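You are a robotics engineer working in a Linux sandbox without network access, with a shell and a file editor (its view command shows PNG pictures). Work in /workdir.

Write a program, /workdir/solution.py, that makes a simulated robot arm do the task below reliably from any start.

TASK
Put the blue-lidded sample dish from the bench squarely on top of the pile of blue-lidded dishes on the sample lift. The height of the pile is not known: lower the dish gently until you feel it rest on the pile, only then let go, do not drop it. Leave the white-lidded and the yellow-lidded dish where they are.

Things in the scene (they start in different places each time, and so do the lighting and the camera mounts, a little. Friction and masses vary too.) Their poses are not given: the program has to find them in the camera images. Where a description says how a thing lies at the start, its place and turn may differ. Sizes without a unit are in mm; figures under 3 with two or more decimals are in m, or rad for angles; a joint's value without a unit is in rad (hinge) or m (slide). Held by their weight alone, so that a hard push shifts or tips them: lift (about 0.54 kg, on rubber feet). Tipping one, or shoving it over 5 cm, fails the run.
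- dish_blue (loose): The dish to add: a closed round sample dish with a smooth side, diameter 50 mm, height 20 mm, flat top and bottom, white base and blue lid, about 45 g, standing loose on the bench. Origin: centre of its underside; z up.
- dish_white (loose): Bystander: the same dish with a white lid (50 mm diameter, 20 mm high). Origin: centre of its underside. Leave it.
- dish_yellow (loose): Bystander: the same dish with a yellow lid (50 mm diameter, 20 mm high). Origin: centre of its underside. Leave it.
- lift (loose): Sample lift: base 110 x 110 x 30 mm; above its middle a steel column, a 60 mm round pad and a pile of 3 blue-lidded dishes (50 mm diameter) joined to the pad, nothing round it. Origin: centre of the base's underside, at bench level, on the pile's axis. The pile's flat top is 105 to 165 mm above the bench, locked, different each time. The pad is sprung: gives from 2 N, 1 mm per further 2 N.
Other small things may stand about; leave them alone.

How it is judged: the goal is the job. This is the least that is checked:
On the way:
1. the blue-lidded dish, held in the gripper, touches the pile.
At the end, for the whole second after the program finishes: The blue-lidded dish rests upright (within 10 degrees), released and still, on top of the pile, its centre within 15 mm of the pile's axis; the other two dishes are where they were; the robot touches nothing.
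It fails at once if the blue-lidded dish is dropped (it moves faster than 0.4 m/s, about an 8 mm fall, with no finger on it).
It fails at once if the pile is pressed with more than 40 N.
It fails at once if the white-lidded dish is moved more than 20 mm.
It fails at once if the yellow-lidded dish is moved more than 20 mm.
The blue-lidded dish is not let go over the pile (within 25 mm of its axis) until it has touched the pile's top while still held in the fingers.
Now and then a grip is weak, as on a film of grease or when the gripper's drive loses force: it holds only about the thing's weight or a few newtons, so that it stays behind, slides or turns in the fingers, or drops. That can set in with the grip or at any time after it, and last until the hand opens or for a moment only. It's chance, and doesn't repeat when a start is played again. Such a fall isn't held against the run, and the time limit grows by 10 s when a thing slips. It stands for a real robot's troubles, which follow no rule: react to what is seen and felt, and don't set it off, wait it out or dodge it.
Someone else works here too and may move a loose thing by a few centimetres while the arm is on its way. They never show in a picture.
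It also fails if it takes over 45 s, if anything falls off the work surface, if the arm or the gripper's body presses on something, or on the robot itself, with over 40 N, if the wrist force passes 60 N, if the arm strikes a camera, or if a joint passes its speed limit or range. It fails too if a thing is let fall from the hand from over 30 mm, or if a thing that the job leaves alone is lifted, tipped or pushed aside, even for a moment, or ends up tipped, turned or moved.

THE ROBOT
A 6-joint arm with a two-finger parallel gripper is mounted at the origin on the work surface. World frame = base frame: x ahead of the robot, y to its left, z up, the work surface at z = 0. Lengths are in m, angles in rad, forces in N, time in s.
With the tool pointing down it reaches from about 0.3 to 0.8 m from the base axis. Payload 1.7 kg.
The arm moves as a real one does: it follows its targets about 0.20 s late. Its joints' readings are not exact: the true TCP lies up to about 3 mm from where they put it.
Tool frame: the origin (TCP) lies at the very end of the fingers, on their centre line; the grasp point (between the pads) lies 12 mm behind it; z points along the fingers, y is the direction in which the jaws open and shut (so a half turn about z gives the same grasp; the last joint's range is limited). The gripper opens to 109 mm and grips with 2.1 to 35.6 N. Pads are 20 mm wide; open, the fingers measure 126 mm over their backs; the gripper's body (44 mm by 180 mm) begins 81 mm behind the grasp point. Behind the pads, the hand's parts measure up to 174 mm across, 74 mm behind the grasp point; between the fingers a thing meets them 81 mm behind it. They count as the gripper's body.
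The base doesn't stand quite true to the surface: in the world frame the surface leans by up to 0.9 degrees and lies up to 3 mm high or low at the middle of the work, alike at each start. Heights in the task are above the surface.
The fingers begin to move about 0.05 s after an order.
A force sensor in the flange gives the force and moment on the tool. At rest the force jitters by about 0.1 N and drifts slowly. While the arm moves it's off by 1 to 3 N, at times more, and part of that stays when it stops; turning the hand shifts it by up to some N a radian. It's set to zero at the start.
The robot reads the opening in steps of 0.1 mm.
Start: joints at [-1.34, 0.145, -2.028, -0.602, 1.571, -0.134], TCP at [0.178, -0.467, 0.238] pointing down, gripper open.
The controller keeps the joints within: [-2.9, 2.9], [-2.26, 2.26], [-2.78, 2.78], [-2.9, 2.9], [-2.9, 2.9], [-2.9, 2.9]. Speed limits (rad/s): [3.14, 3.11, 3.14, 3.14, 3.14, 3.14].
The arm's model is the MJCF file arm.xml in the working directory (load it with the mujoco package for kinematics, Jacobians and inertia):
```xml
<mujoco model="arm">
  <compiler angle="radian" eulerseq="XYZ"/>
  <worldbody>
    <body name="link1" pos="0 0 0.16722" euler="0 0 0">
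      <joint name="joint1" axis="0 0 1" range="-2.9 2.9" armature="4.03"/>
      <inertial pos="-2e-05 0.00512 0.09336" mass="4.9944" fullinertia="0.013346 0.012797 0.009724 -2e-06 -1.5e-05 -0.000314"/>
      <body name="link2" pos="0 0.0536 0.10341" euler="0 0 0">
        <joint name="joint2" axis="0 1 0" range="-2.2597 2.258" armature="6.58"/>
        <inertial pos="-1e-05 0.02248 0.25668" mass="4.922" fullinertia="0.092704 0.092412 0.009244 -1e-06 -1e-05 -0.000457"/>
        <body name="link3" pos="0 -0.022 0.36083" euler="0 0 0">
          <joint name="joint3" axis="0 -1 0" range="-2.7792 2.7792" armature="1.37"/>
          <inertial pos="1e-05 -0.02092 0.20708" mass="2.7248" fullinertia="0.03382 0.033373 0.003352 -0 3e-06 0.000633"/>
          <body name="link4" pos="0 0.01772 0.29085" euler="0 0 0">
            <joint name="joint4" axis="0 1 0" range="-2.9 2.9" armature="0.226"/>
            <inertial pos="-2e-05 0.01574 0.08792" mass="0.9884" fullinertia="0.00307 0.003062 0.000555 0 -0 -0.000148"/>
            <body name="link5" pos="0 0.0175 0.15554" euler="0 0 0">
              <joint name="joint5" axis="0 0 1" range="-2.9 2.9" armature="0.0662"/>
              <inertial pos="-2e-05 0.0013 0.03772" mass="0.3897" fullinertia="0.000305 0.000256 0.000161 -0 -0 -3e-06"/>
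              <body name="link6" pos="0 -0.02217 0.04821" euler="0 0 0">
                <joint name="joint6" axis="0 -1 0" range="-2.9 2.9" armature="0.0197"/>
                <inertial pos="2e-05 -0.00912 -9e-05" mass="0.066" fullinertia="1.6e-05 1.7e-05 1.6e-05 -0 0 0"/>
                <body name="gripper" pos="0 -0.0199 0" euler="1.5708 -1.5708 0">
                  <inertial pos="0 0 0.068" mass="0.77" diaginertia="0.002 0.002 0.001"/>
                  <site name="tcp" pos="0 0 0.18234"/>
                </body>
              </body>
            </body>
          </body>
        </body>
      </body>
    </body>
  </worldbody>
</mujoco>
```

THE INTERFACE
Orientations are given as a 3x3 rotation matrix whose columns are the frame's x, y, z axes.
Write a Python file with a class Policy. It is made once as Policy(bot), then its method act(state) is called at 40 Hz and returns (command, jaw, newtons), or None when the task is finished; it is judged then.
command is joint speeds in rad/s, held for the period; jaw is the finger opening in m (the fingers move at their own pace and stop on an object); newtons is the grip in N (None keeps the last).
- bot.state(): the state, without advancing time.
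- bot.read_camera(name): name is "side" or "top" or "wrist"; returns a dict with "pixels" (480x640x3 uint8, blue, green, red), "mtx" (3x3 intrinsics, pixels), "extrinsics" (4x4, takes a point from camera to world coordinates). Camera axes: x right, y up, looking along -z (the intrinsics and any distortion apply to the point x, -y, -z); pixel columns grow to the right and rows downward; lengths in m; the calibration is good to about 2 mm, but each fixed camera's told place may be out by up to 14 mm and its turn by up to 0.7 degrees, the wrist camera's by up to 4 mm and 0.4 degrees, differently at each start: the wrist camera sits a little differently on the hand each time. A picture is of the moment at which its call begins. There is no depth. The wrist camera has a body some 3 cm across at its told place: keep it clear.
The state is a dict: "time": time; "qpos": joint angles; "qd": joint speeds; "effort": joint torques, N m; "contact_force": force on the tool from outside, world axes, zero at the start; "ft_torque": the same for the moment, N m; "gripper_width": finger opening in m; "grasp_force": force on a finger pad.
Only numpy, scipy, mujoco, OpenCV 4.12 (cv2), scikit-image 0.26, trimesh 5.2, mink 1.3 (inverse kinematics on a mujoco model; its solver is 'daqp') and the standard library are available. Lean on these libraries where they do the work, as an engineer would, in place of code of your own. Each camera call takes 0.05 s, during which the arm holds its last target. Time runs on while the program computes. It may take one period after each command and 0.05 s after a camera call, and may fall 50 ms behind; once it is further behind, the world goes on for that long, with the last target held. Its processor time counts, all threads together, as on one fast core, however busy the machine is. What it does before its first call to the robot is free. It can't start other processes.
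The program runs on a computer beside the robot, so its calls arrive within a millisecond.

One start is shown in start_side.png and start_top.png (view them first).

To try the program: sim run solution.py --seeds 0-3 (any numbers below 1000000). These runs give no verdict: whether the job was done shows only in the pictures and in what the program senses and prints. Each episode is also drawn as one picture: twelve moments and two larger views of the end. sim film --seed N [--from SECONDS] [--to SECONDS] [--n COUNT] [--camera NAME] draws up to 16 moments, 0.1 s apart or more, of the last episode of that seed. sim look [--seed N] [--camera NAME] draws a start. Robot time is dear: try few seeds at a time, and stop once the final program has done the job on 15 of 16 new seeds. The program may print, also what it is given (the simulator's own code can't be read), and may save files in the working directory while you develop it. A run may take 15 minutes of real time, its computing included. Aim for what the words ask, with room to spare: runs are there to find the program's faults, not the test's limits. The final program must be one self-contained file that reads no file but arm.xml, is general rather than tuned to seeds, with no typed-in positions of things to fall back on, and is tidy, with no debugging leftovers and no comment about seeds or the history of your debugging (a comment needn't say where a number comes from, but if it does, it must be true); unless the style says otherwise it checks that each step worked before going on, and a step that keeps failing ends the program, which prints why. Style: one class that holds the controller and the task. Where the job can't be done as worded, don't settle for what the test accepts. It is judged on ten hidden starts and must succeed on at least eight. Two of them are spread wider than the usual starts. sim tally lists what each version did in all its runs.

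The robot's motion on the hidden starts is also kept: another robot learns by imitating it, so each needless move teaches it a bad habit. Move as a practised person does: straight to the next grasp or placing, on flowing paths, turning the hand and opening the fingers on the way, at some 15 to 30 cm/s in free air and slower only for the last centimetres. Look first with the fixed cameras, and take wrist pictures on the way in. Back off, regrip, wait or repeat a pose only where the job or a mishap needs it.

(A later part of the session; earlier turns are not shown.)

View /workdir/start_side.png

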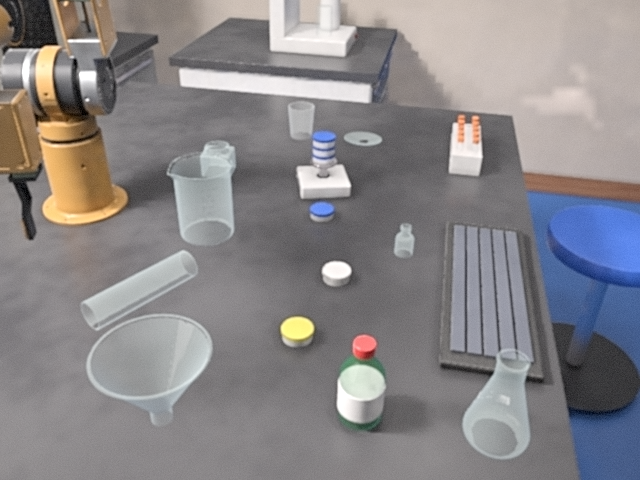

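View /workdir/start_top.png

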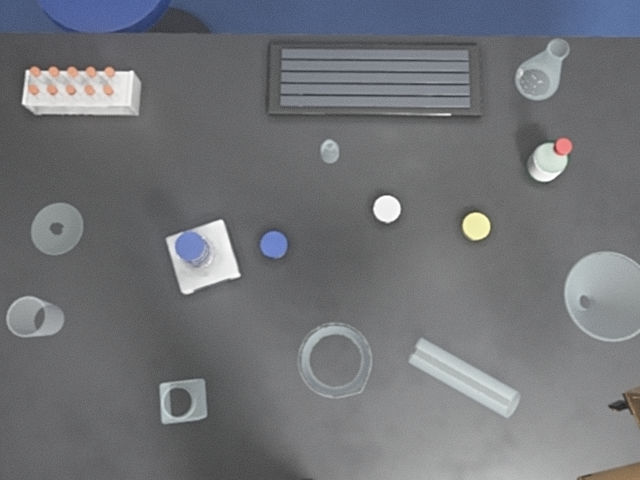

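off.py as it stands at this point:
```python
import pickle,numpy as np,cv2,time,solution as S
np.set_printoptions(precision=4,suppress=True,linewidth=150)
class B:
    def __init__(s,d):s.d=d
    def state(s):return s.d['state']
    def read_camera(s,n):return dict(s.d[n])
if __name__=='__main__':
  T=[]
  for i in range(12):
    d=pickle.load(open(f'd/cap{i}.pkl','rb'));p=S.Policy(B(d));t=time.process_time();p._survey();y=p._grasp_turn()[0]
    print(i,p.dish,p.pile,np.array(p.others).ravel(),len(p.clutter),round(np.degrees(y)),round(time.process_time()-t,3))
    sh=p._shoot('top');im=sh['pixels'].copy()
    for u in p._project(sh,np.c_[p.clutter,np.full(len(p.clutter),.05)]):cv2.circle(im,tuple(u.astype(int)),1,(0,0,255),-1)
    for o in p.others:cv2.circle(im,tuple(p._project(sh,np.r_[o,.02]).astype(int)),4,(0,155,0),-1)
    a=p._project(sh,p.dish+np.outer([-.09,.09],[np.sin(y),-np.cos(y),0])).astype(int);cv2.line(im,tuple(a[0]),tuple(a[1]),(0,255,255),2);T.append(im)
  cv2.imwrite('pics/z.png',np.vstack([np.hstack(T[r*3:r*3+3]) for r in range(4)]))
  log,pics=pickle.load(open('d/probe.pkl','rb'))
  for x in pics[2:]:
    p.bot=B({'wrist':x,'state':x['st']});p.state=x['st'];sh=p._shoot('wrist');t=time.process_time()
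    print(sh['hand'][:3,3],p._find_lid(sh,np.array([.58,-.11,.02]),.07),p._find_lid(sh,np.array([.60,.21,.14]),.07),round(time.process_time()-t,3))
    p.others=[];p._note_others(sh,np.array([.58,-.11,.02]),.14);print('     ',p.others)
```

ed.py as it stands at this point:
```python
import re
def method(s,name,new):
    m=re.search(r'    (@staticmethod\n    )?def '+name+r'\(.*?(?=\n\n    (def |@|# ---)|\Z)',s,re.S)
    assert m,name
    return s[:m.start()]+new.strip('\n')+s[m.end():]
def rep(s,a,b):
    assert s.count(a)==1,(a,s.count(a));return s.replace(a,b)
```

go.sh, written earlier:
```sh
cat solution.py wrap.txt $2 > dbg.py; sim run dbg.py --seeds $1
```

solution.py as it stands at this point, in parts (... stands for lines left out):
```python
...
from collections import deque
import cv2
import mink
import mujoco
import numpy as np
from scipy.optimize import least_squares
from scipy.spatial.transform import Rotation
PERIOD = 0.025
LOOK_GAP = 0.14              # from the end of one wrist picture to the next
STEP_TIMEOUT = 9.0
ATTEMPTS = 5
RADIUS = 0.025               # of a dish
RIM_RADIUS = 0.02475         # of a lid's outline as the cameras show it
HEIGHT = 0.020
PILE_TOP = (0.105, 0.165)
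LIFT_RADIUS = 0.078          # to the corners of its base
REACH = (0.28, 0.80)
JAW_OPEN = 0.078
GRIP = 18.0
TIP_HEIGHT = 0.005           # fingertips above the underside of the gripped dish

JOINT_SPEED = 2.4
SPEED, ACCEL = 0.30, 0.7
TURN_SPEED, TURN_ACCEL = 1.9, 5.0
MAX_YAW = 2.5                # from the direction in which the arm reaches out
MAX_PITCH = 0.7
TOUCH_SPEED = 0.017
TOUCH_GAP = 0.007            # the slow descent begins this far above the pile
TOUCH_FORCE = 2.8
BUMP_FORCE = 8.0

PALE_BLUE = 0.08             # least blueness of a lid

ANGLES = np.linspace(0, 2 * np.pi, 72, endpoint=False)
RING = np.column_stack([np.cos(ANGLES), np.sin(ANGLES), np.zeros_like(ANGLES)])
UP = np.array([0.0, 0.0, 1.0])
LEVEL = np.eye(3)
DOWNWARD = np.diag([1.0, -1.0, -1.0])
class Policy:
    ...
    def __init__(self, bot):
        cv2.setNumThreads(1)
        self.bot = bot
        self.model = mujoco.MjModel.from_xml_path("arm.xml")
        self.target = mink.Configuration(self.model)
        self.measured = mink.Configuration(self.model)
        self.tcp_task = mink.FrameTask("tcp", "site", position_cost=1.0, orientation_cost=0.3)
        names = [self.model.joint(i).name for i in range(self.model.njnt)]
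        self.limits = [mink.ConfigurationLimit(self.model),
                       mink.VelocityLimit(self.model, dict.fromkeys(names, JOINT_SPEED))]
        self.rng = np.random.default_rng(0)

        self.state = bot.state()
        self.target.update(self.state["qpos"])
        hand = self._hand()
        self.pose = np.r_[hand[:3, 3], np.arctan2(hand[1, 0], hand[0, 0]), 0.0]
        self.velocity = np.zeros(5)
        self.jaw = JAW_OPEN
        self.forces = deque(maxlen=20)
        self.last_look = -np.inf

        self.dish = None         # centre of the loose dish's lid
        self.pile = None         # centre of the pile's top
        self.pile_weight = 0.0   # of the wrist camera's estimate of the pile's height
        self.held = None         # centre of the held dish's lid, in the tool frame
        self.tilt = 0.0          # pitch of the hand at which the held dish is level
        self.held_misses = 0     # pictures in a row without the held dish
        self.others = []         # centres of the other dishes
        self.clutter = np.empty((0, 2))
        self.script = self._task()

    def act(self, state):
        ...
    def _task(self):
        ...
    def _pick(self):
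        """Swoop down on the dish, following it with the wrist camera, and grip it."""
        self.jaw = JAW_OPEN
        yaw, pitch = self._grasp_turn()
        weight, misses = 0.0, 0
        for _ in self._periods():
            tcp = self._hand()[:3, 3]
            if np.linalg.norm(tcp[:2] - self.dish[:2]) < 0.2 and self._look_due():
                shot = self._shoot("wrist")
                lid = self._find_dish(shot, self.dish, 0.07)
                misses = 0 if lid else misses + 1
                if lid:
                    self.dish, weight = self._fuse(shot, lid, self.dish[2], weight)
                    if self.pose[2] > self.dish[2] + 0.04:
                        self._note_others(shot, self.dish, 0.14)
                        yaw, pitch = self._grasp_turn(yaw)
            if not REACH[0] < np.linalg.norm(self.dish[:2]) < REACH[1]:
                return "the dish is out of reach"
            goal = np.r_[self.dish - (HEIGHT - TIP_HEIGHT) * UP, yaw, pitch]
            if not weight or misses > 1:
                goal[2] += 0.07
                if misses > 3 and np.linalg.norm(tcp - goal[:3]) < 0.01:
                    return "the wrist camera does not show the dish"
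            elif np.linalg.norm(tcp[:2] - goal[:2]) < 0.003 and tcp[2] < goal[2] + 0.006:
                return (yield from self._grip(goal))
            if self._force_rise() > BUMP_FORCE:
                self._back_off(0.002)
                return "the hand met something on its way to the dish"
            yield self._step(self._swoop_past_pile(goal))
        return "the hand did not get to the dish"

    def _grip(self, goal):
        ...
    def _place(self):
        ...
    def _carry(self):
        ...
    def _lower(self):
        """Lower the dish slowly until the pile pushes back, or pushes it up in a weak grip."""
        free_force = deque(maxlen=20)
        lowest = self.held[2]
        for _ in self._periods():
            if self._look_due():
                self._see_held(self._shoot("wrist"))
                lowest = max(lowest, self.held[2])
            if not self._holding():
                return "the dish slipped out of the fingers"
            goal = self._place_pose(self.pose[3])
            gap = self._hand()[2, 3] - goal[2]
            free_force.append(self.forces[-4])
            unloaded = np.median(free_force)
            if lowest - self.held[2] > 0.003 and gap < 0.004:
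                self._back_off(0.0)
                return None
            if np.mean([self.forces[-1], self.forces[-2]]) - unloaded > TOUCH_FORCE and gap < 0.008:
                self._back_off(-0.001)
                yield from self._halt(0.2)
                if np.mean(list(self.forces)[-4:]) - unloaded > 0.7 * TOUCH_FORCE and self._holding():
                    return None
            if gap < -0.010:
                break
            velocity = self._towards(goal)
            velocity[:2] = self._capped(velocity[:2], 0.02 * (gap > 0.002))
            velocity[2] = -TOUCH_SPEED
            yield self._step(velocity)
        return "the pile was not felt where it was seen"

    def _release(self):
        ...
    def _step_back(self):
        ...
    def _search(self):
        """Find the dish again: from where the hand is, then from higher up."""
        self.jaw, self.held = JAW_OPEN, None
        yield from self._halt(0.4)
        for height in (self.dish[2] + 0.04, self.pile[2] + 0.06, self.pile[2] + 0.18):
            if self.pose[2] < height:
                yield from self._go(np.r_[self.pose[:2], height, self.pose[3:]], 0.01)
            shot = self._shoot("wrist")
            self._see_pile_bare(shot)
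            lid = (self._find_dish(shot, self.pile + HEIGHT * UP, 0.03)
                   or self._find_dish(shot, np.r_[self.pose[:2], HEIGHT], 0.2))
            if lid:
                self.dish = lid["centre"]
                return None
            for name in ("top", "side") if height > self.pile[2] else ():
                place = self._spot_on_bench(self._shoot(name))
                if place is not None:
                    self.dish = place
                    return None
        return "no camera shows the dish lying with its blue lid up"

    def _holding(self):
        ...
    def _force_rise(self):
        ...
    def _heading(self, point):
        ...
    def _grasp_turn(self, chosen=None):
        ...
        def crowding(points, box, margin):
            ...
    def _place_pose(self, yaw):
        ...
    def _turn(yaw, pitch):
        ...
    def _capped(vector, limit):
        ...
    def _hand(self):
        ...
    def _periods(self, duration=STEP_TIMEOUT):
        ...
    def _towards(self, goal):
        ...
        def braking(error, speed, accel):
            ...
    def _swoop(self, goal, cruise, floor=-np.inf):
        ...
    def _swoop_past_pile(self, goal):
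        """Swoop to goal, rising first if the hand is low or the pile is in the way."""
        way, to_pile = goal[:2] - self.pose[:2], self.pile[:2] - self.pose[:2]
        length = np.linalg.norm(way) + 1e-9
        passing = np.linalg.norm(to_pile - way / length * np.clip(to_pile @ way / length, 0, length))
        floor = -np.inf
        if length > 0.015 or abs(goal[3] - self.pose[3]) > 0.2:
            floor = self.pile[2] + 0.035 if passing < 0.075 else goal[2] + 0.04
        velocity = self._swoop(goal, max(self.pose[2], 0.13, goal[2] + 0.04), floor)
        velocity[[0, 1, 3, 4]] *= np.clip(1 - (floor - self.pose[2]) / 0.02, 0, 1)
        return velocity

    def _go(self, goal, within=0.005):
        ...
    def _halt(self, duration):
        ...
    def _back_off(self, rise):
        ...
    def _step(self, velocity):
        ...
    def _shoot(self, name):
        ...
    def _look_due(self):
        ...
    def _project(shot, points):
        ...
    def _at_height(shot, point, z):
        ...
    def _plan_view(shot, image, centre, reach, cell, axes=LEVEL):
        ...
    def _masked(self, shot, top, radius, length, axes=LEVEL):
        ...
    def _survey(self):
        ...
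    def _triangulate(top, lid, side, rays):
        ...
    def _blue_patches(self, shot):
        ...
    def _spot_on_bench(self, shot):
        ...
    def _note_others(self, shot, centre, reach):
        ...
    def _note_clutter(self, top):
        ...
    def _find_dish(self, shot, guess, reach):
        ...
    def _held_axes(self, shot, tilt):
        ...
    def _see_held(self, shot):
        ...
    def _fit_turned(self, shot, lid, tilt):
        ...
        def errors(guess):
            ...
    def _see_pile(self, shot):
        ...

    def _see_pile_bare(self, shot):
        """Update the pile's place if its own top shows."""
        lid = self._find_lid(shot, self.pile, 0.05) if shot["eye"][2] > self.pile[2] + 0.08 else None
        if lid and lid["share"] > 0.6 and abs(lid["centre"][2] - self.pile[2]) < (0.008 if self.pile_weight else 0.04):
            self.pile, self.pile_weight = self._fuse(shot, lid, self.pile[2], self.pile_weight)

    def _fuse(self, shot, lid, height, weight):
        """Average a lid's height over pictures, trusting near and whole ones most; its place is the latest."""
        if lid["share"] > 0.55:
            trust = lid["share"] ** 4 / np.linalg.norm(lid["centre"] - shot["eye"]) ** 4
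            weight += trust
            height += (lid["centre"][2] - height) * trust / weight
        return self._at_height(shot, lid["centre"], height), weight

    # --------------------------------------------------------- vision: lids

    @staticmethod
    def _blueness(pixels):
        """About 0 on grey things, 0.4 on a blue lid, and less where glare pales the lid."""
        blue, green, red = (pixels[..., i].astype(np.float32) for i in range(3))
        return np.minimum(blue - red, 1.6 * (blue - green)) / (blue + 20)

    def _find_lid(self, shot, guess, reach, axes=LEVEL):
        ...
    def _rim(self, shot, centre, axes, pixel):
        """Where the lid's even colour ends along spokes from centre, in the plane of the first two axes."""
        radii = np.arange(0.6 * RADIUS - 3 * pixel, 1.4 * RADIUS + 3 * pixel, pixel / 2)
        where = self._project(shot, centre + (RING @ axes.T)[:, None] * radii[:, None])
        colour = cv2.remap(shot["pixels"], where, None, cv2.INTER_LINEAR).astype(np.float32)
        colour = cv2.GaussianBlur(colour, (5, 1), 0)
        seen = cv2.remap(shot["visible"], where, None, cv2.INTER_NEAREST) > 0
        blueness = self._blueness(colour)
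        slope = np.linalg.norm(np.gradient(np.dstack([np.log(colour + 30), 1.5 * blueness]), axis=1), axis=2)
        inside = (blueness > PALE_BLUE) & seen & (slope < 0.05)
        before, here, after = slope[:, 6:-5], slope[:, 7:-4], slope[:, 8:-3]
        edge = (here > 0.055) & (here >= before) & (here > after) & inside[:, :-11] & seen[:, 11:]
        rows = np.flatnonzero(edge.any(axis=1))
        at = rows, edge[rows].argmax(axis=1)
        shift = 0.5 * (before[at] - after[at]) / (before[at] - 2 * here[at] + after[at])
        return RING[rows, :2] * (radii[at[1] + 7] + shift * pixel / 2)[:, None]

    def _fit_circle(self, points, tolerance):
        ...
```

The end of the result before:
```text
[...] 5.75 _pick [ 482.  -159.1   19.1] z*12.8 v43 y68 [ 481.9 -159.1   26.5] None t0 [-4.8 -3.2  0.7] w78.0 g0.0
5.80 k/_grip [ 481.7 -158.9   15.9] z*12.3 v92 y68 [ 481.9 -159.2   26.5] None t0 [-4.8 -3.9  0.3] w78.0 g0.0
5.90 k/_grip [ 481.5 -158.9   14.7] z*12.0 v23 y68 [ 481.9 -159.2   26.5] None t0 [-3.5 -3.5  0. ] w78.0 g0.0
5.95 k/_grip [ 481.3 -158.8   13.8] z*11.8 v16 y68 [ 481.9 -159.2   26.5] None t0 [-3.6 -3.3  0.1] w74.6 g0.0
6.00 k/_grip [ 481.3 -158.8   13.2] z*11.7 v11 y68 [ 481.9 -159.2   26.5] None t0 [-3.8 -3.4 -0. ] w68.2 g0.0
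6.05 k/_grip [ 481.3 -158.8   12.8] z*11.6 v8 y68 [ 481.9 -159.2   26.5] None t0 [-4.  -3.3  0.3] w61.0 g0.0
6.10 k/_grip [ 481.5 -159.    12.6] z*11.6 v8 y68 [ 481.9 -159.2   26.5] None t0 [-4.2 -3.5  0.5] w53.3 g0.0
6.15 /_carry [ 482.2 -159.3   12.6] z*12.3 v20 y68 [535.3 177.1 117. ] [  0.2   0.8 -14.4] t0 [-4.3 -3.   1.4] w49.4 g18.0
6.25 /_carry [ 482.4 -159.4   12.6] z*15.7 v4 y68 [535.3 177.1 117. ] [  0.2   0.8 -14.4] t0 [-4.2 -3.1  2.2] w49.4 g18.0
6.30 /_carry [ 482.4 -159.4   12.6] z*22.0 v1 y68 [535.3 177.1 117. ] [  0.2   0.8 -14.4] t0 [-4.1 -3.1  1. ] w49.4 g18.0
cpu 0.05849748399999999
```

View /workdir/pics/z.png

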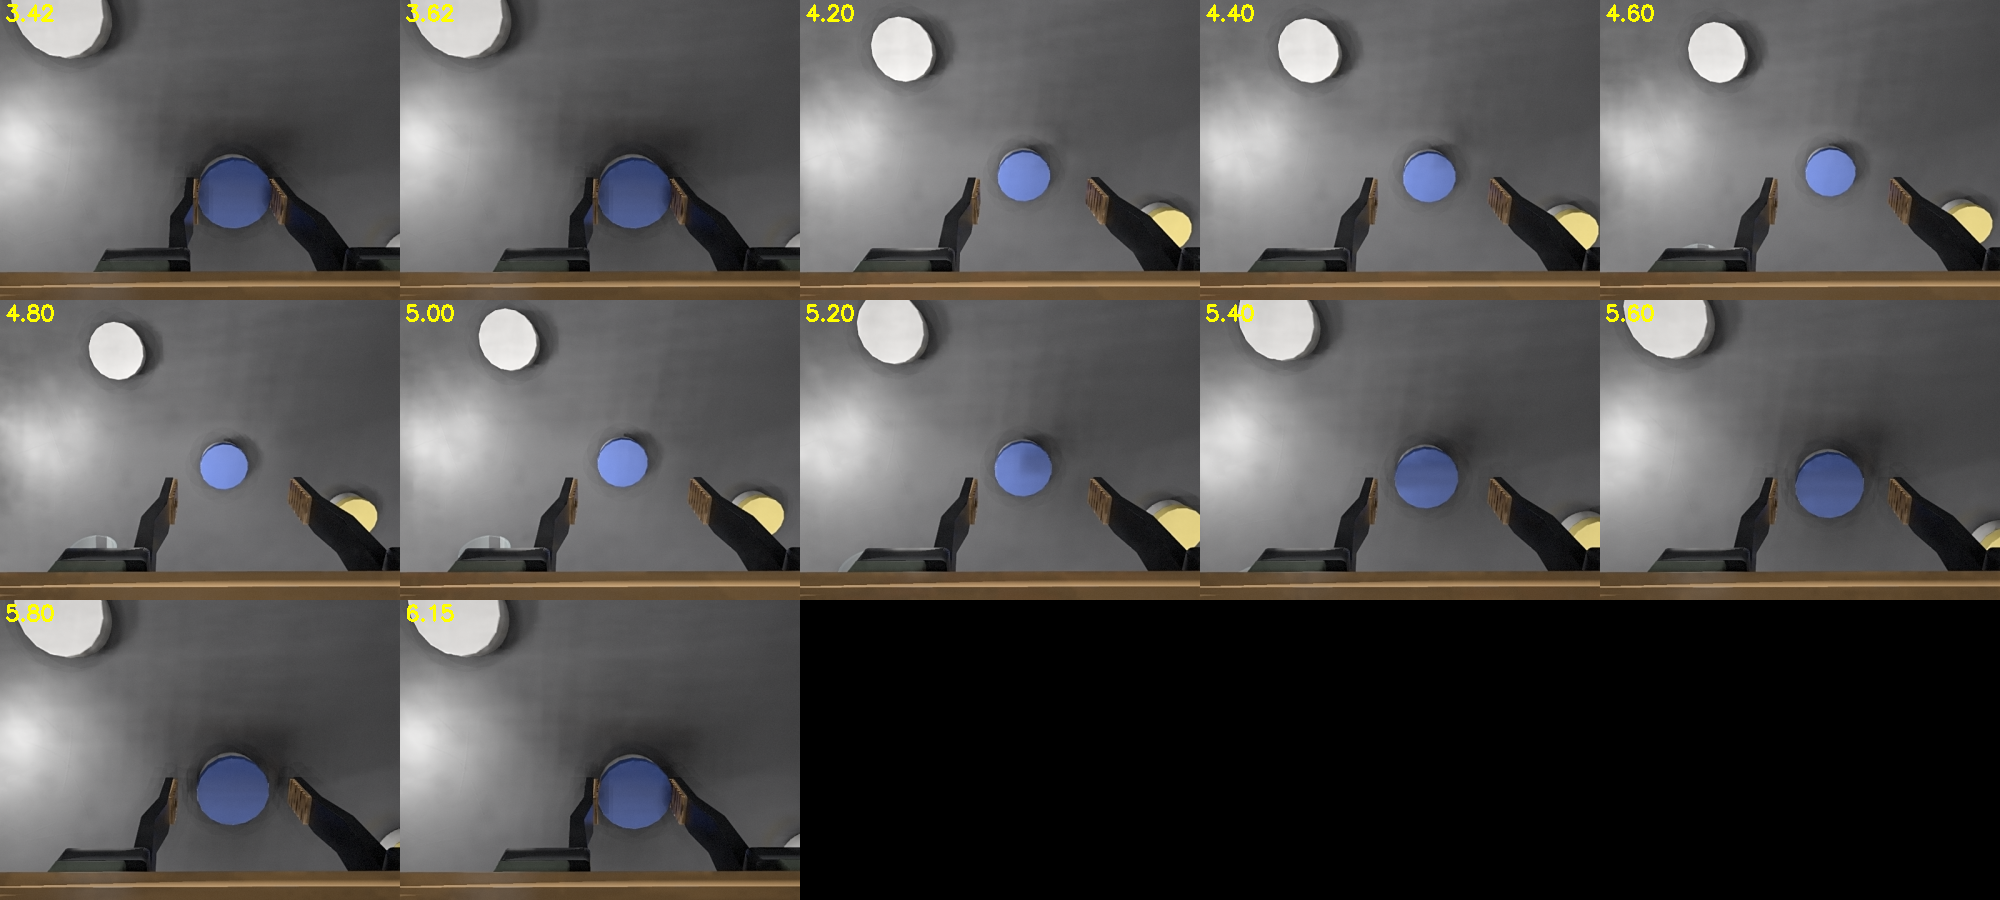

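```bash
cd /workdir; cat > bias.py <<'E'
from off import *
import glob
E=[]
for fn in sorted(glob.glob('d/r*.pkl')):
    L,I=pickle.load(open(fn,'rb'));p=S.Policy(B({'state':L[0]['st']}));sh=[];H=[];PS=[]
    lo=[l for l in L if 'lower' in l['ph']]
    if not lo: continue
    f=np.array([l['st']['contact_force'][2] for l in lo]);k=np.argmax(f-np.median(f[:15])>1.3)
    if k==0:continue
    fl=p._find_lid;F=[];p._find_lid=lambda *a:(F.append(fl(*a)),F[-1])[1]
    for a,l in zip(L,L[1:]):
        if l['n']>a['n'] and ('carry' in l['ph'] or 'lower' in l['ph']):
            x=I[l['n']-1][2];x['visible']=np.ones((480,640),np.uint8)
            if p.held is None:p.held=l['held'];p.pile=a['pile']
            F.clear();p._see_held(x);sh.append(F[0]['share']);H.append(p.held[2]);F.clear();p._see_pile(x)
            if F and F[0] and F[0]['share']>.55:PS.append(F[0]['centre'][2])
    e=(lo[k]['tcp'][2]-p._place_pose(0)[2])*1e3;E.append(e)
    print(fn,'%.1f'%e,'minshare %.2f'%min(sh),'held',(np.array([H[0],min(H[-8:]),max(H[-8:])])*1e3).round(1),(np.array(PS)*1e3).round(1))
print(np.mean(E),np.std(E))
E
python bias.py; cp solution.py v2.py
cat > e3.py <<'E'
from ed import *
s=open('solution.py').read()
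s=rep(s,'''        blueness = self._blueness(colour)
        slope = np.linalg.norm(np.gradient(np.dstack([np.log(colour + 30), 1.5 * blueness]), axis=1), axis=2)
        inside = (blueness > PALE_BLUE) & seen & (slope < 0.05)
''','''        shades = np.dstack([colour, 1.5 * (colour[..., 0] - colour[..., 2])])
        brightness = colour[:, :len(radii) // 3].mean(axis=(1, 2))
        slope = np.linalg.norm(np.gradient(shades, axis=1), axis=2) / (brightness[:, None] + 40)
        inside = (self._blueness(colour) > PALE_BLUE) & seen & (slope < 0.05)
''')
open('solution.py','w').write(s)
E
python e3.py; python bias.py
```

```text
d/r1028.pkl 2.0 minshare 0.78 held [-13.4 -13.1 -12.5] [130.1 131.4 131.  131.2]
d/r19389.pkl 2.2 minshare 0.76 held [-14.4 -13.1 -12.7] [135.4 136.8 137.5 137.1]
d/r27736.pkl 3.8 minshare 0.72 held [-12.7 -12.3 -11.6] [152.5 141.  148.3 147.3]
d/r33912.pkl 2.7 minshare 0.68 held [-15.7 -15.1 -14.2] [134.3 135.4 134.9 135.8]
d/r37406.pkl 2.2 minshare 0.74 held [-13.8 -13.7 -12.5] [118.9 119.5 120.  118.6 116.6]
d/r44636.pkl 1.9 minshare 0.75 held [-14.6 -12.  -10.9] [141.7 140.8 140.6 143.1]
d/r55998.pkl 2.8 minshare 0.83 held [-14.7 -14.4 -14. ] [143.2 141.9 142.9 143.2]
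d/r60063.pkl 1.5 minshare 0.81 held [-15.1 -14.4 -14. ] [115.1 116.9 116.  113.5]
d/r65618.pkl 2.2 minshare 0.64 held [-15.1 -15.8 -14.9] [140.  139.  140.  141.1]
d/r75860.pkl 3.3 minshare 0.72 held [-13.7 -13.  -12.7] [109.7 110.1 110.  109.4]
d/r7768.pkl 2.1 minshare 0.69 held [-13.1 -13.  -11.9] [137.9 139.7 139.1 139.6]
d/r87029.pkl -0.0 minshare 0.68 held [-13.7 -12.8 -12.1] [152.5 152.3 152.6 152.  148.9]
2.2061386105911853 0.9065166035057294
d/r1028.pkl 1.5 minshare 0.86 held [-12.6 -12.4 -12.1] [130.6 131.9 130.9 130.9]
d/r19389.pkl 1.4 minshare 0.89 held [-13.5 -13.1 -12.7] [137.  137.3 137.5 134.9]
d/r27736.pkl 2.7 minshare 0.85 held [-12.5 -12.4 -11.7] [152.6 141.1 151.3 148.8]
d/r33912.pkl 1.1 minshare 0.74 held [-15.  -14.2 -13.7] [134.4 136.2 135.  136.1]
d/r37406.pkl 1.0 minshare 0.89 held [-13.3 -12.7 -12. ] [119.5 120.1 118.6 116.4 117.2]
d/r44636.pkl 1.9 minshare 0.74 held [-13.9 -11.7 -10.6] [141.7 141.6 141.4 142.3]
d/r55998.pkl 2.3 minshare 0.88 held [-14.4 -14.  -13.6] [143.4 143.1 142.5 143.2]
d/r60063.pkl 1.5 minshare 0.85 held [-14.6 -14.  -13.6] [115.2 116.  115.8 113.2]
d/r65618.pkl 2.5 minshare 0.75 held [-15.1 -15.2 -14.8] [139.6 138.7 139.8 140.3 142. ]
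d/r75860.pkl 2.3 minshare 0.83 held [-12.9 -12.6 -12. ] [112.2 110.5 110.1 109.8 108.3]
d/r7768.pkl 3.0 minshare 0.76 held [-13.  -12.8 -12.1] [138.2 139.2 139.2 136.3]
d/r87029.pkl -0.5 minshare 0.72 held [-13.4 -13.3 -11.7] [152.4 153.4 153.4 153.2]
1.7314511243004524 0.9134832889216793
```

```bash
cd /workdir; cat > rim2.py <<'E'
from off import *
import sys
T=[]
for a in sys.argv[1:]:
    tag,t=a.split(':');L,I=pickle.load(open(f'd/r{tag}.pkl','rb'));p=S.Policy(B({'state':L[0]['st']}))
    n,st,x=min(I,key=lambda i:abs(i[1]['time']-float(t)));x['visible']=np.ones((480,640),np.uint8);P=L[-1]['pile']
    x=p._masked(x,x['hand'][:3,3]+[0,0,.013],.026,.02)
    lid=p._find_lid(x,P,.015);c=np.maximum(p._project(x,P).astype(int)-80,0);im=cv2.resize(x['pixels'][c[1]:c[1]+160,c[0]:c[0]+160],None,fx=4,fy=4,interpolation=cv2.INTER_CUBIC)
    for u in p._project(x,lid['rim']):cv2.circle(im,tuple(((u-c)*4+1.5).astype(int)),2,(0,0,255),-1)
    print(lid['share'],lid['centre']);T.append(im)
cv2.imwrite('pics/z.png',np.vstack([np.hstack(T[:3]),np.hstack(T[3:])]))
E
python rim2.py 27736:5.2 27736:5.4 27736:5.6 27736:5.8 7768:5.8 7768:6
```

View /workdir/pics/z.png

```text
0.5 [0.5723 0.1118 0.1509]
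0.6111111111111112 [0.5732 0.1102 0.1415]
0.6666666666666666 [0.5732 0.1096 0.1493]
0.5416666666666666 [0.573  0.109  0.1482]
0.8472222222222222 [0.5509 0.2557 0.1386]
0.5416666666666666 [0.5512 0.2556 0.1387]
```

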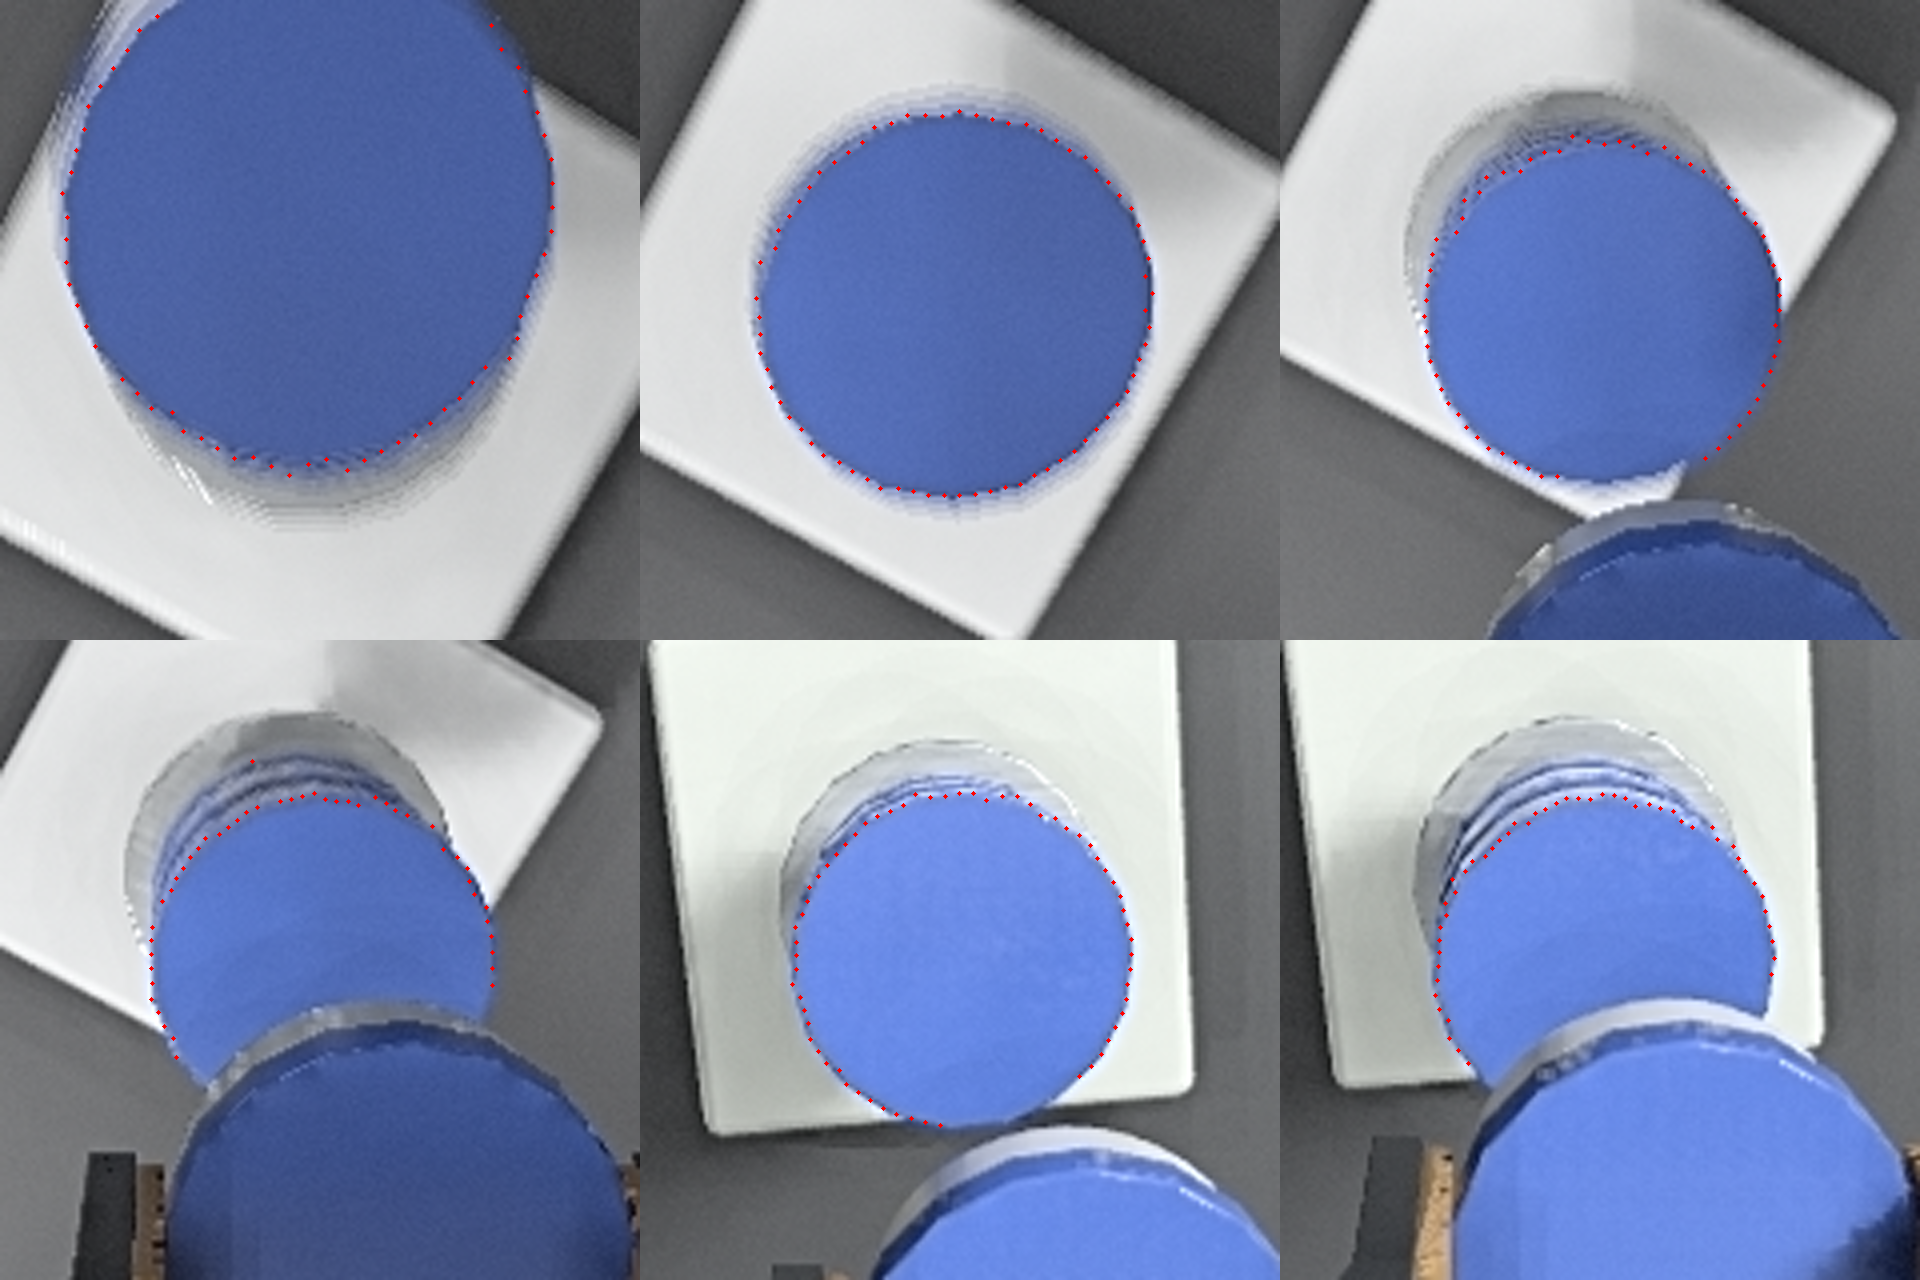

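```bash
cd /workdir; cat > e4.py <<'E'
from ed import *
s=open('solution.py').read()
s=method(s,'_fuse','''
    def _fuse(self, shot, lid, height, weight):
        """Average a lid's height over pictures, trusting near, whole and unblurred ones most.
        Its place is the latest, as it may have been moved."""
        if lid["share"] > 0.55:
            blur = np.linalg.norm(self.state["qd"][:3]) / 0.2
            trust = lid["share"] ** 4 / np.linalg.norm(lid["centre"] - shot["eye"]) ** 2 / (1 + blur ** 2)
            weight += trust
            height += (lid["centre"][2] - height) * trust / weight
        return self._at_height(shot, lid["centre"], height), weight
''')
s=rep(s,"TOUCH_GAP = 0.007 ","TOUCH_GAP = 0.009 ")
s=rep(s,"TOUCH_SPEED = 0.017","TOUCH_SPEED = 0.018")
s=rep(s,"        self.pile = None ","        self.dish_weight = 0.0   # of the wrist camera's estimate of the dish's height\n        self.pile = None ")
s=rep(s,"weight, misses = 0.0, 0","misses = 0")
s=rep(s,"self.dish, weight = self._fuse(shot, lid, self.dish[2], weight)","self.dish, self.dish_weight = self._fuse(shot, lid, self.dish[2], self.dish_weight)")
s=rep(s,'''            if not weight or misses > 1:
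                goal[2] += 0.07
                if misses > 3 and np.linalg.norm(tcp - goal[:3]) < 0.01:
                    return "the wrist camera does not show the dish"
            elif np.linalg.norm(tcp[:2] - goal[:2]) < 0.003 and tcp[2] < goal[2] + 0.006:
                return''','''            above = np.linalg.norm(tcp[:2] - goal[:2]) < 0.003
            in_sight = self.dish_weight > 0 and misses < 2
            if above and not in_sight and looks > 3:
                return "the wrist camera does not show the dish"
            if above and in_sight and tcp[2] < goal[2] + 0.006:
                return''')
s=rep(s,'''        misses = 0
        for _ in self._periods():
            tcp''','''        misses = looks = 0
        for _ in self._periods():
            tcp''')
s=rep(s,'''                misses = 0 if lid else misses + 1
''','''                misses = 0 if lid else misses + 1
                looks = 0 if lid and lid["share"] > 0.55 else looks + 1
''')
s=s.replace("misses = looks = 0","misses = doubts = 0").replace("looks = 0 if lid and lid[\"share\"] > 0.55 else looks + 1","doubts = 0 if lid and lid[\"share\"] > 0.55 else doubts + 1").replace("looks > 3","doubts > 5")
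s=rep(s,"self._swoop_past_pile(goal))","self._swoop_past_pile(goal, -np.inf if in_sight else goal[2] + 0.06))")
s=rep(s,'''goal):
        """Swoop to goal, rising first if the hand is low or the pile is in the way."""''','''goal, floor):
        """Swoop to goal, no lower than floor, rising first if the hand is low or the pile is in the way."""''')
s=rep(s,'''        floor = -np.inf
        if length > 0.015 or abs(goal[3] - self.pose[3]) > 0.2:
            floor = self.pile[2] + 0.035 if passing < 0.075 else goal[2] + 0.04
        velocity = self._swoop(goal, max(self.pose[2], 0.13, goal[2] + 0.04), floor)
''','''        if length > 0.015 or abs(goal[3] - self.pose[3]) > 0.2:
            floor = max(floor, goal[2] + 0.04, self.pile[2] + 0.035 if passing < 0.075 else 0.0)
        velocity = self._swoop(goal, max(self.pose[2], goal[2] + np.clip(length, 0.025, 0.18)), floor)
''')
s=rep(s,"self.dish = lid[\"centre\"]\n","self.dish, self.dish_weight = self._fuse(shot, lid, lid[\"centre\"][2], 0.0)\n")
s=rep(s,"self.dish = place\n","self.dish, self.dish_weight = place, 0.0\n")
s=rep(s,'''        lowest = self.held[2]
''','''        lowest = self.held[2]
        bottom = self._place_pose(self.pose[3])[2] - 0.015
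''')
s=rep(s,"> 0.003 and gap < 0.004:","> 0.003 and gap < 0.010:")
s=rep(s,"> TOUCH_FORCE and gap < 0.008:","> TOUCH_FORCE and gap < 0.012:")
s=rep(s,"if gap < -0.010:","if self.pose[2] < bottom:")
open('solution.py','w').write(s)
E
python e4.py; sed -i "s/x=I\[l\['n'\]-1\]\[2\];x\['visible'\]/p.state=l['st'];x=I[l['n']-1][2];x['visible']/" bias.py; python bias.py | cut -c1-20
cat > inj.txt <<'E'

_Q=Policy
class Policy(_Q):
    fired=None
    def act(s,st):
        r=super().act(st)
        if r is None: return r
        l=s.L[-1]
        if s.fired is None and s.held is not None and DROP(s,l): s.fired=st['time'];print('INJECT',st['time'],l['tcp'])
        if s.fired and st['time']<s.fired+.15: return r[0],.054,r[2]
        return r
E
(cat inj.txt; echo "DROP=lambda s,l: l['tcp'][2]>.15") > i1.txt; sh go.sh 12 i1.txt
```

```text
d/r1028.pkl 1.3 mins
d/r19389.pkl 1.4 min
d/r27736.pkl 2.8 min
d/r33912.pkl 0.9 min
d/r37406.pkl 1.7 min
d/r44636.pkl 1.8 min
d/r55998.pkl 2.3 min
d/r60063.pkl 1.8 min
d/r65618.pkl 2.4 min
d/r75860.pkl 2.5 min
d/r7768.pkl 3.1 mins
d/r87029.pkl -0.5 mi
1.789984709469026 0.
seed 12: stopped at 14.72 s: the program stopped with an error, or used up its computing time (14.72 s)
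  peaks (forces smoothed over 0.04 s; joint_speed as a share of its limit): {'wrist_N': 4.85, 'joint_speed': 0.4}
  printed:
    Traceback (most recent call last):
      File "/workdir/dbg.py", line 726, in act
        r=super().act(st)
      File "/workdir/dbg.py", line 719, in act
        if r is None: pickle.dump((s.L,s.I),open(f'd/r{s.tag}.pkl','wb'))
                      ~~~~~~~~~~~^^^^^^^^^^^^^^^^^^^^^^^^^^^^^^^^^^^^^^^^
    OSError: [Errno 27] File too large
    tag 55264
    0.00 _pick tcp [ 178.3 -466.6  237.7] yaw -69 dish [ 404.  -171.6   20. ] pile [591.2 246.4 165. ] held None tilt 0.0 w 108.7 g 0.0 fz 0.0
    2.92 _grip tcp [ 402.6 -178.9   15.6] yaw 51 dish [ 402.9 -178.8   25.1] pile [591.2 246.4 165. ] held None tilt 0.0 w 78.0 g 0.0 fz 0.1
    3.23 _carry tcp [ 403.8 -179.3   11.5] yaw 51 dish [ 402.9 -178.8   25.1] pile [591.2 246.4 165. ] held [ -0.2  -0.5 -13.6] tilt 0.0 w 49.4 g 18.0 fz 3.6
    Trying again: the dish slipped out of the fingers
    3.62 _halt tcp [ 405.4 -178.9   31.8] yaw 51 dish [ 402.9 -178.8   25.1] pile [591.2 246.4 165. ] held None tilt 0.0 w 42.6 g 0.0 fz -1.2
    4.08 _pick tcp [ 413.1 -159.5   84.4] yaw 52 dish [ 403.7 -179.4   24.6] pile [591.2 246.4 165. ] held None tilt 0.0 w 59.7 g 0.0 fz 0.8
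    5.25 _grip tcp [ 403.5 -179.    15.2] yaw 53 dish [ 404.  -179.8   24.7] pile [591.2 246.4 165. ] held None tilt 0.0 w 78.0 g 0.0 fz 0.3
    5.55 _carry tcp [ 404.8 -180.3   11.2] yaw 53 dish [ 404.  -179.8   24.7] pile [591.2 246.4 165. ] held [  0.   -0.6 -14. ] tilt 0.0 w 49.5 g 18.0 fz 3.9
    INJECT 6.675 [ 0.45099054 -0.08006254  0.15088813]
    Trying again: the dish slipped out of the fingers
    6.95 _halt tcp [480.4 -13.6 202.3] yaw 53 dish [ 404.  -179.8   24.7] pile [591.2 246.4 165. ] held None tilt 0.0 w 47.6 g 0.0 fz -0.4
    7.40 _pick tcp [508.8  53.9 235. ] yaw 54 dish [601.3 102.2  20.4] pile [591.2 246.4 165. ] held None tilt 0.0 w 76.2 g 0.0 fz 1.2
    9.47 _grip tcp [603.6  99.8  10.6] yaw 78 dish [603.2  99.5  20.7] pile [591.2 246.4 165. ] held None tilt 0.0 w 78.0 g 0.0 fz 0.4
    9.78 _carry tcp [604.2  99.9   7.4] yaw 78 dish [603.2  99.5  20.7] pile [591.2 246.4 165. ] held [ -0.4  -0.5 -13.4] tilt 0.0 w 49.5 g 18.0 fz 2.6
    12.30 _lower tcp [590.4 242.1 181.8] yaw 78 dish [603.2  99.5  20.7] pile [589.2 241.8 158.6] held [ -0.5  -0.5 -13.3] tilt 0.0 w 49.5 g 18.0 fz -0.2
    13.47 _halt tcp [590.7 242.6 164.3] yaw 78 dish [603.2  99.5  20.7] pile [589.2 241.8 158.6] held [ -0.6  -0.5 -13.4] tilt 0.0 w 49.5 g 18.0 fz 3.3
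    13.68 _release tcp [590.8 242.6 163.6] yaw 78 dish [603.2  99.5  20.7] pile [589.2 241.8 158.6] held [ -0.6  -0.5 -13.4] tilt 0.0 w 49.5 g 18.0 fz 4.6
    13.85 _go tcp [590.7 242.6 163.5] yaw 78 dish [603.2  99.5  20.7] pile [589.2 241.8 158.6] held [ -0.6  -0.5 -13.4] tilt 0.0 w 62.8 g 0.0 fz 1.0
    The dish stands on the pile.
    14.57  tcp [589.9 242.3 215.3] yaw 78 dish [603.2  99.5  20.7] pile [589.2 241.8 158.6] held [ -0.6  -0.5 -13.4] tilt 0.0 w 78.0 g 0.0 fz -0.6
    END off [ 0.4  0.2 18.7] weak at [3.4, 3.55, 6.83, 6.92] cpu 0.040
seed 12 drawn, picture: /workdir/pics/film_26_12.png
1 run
```

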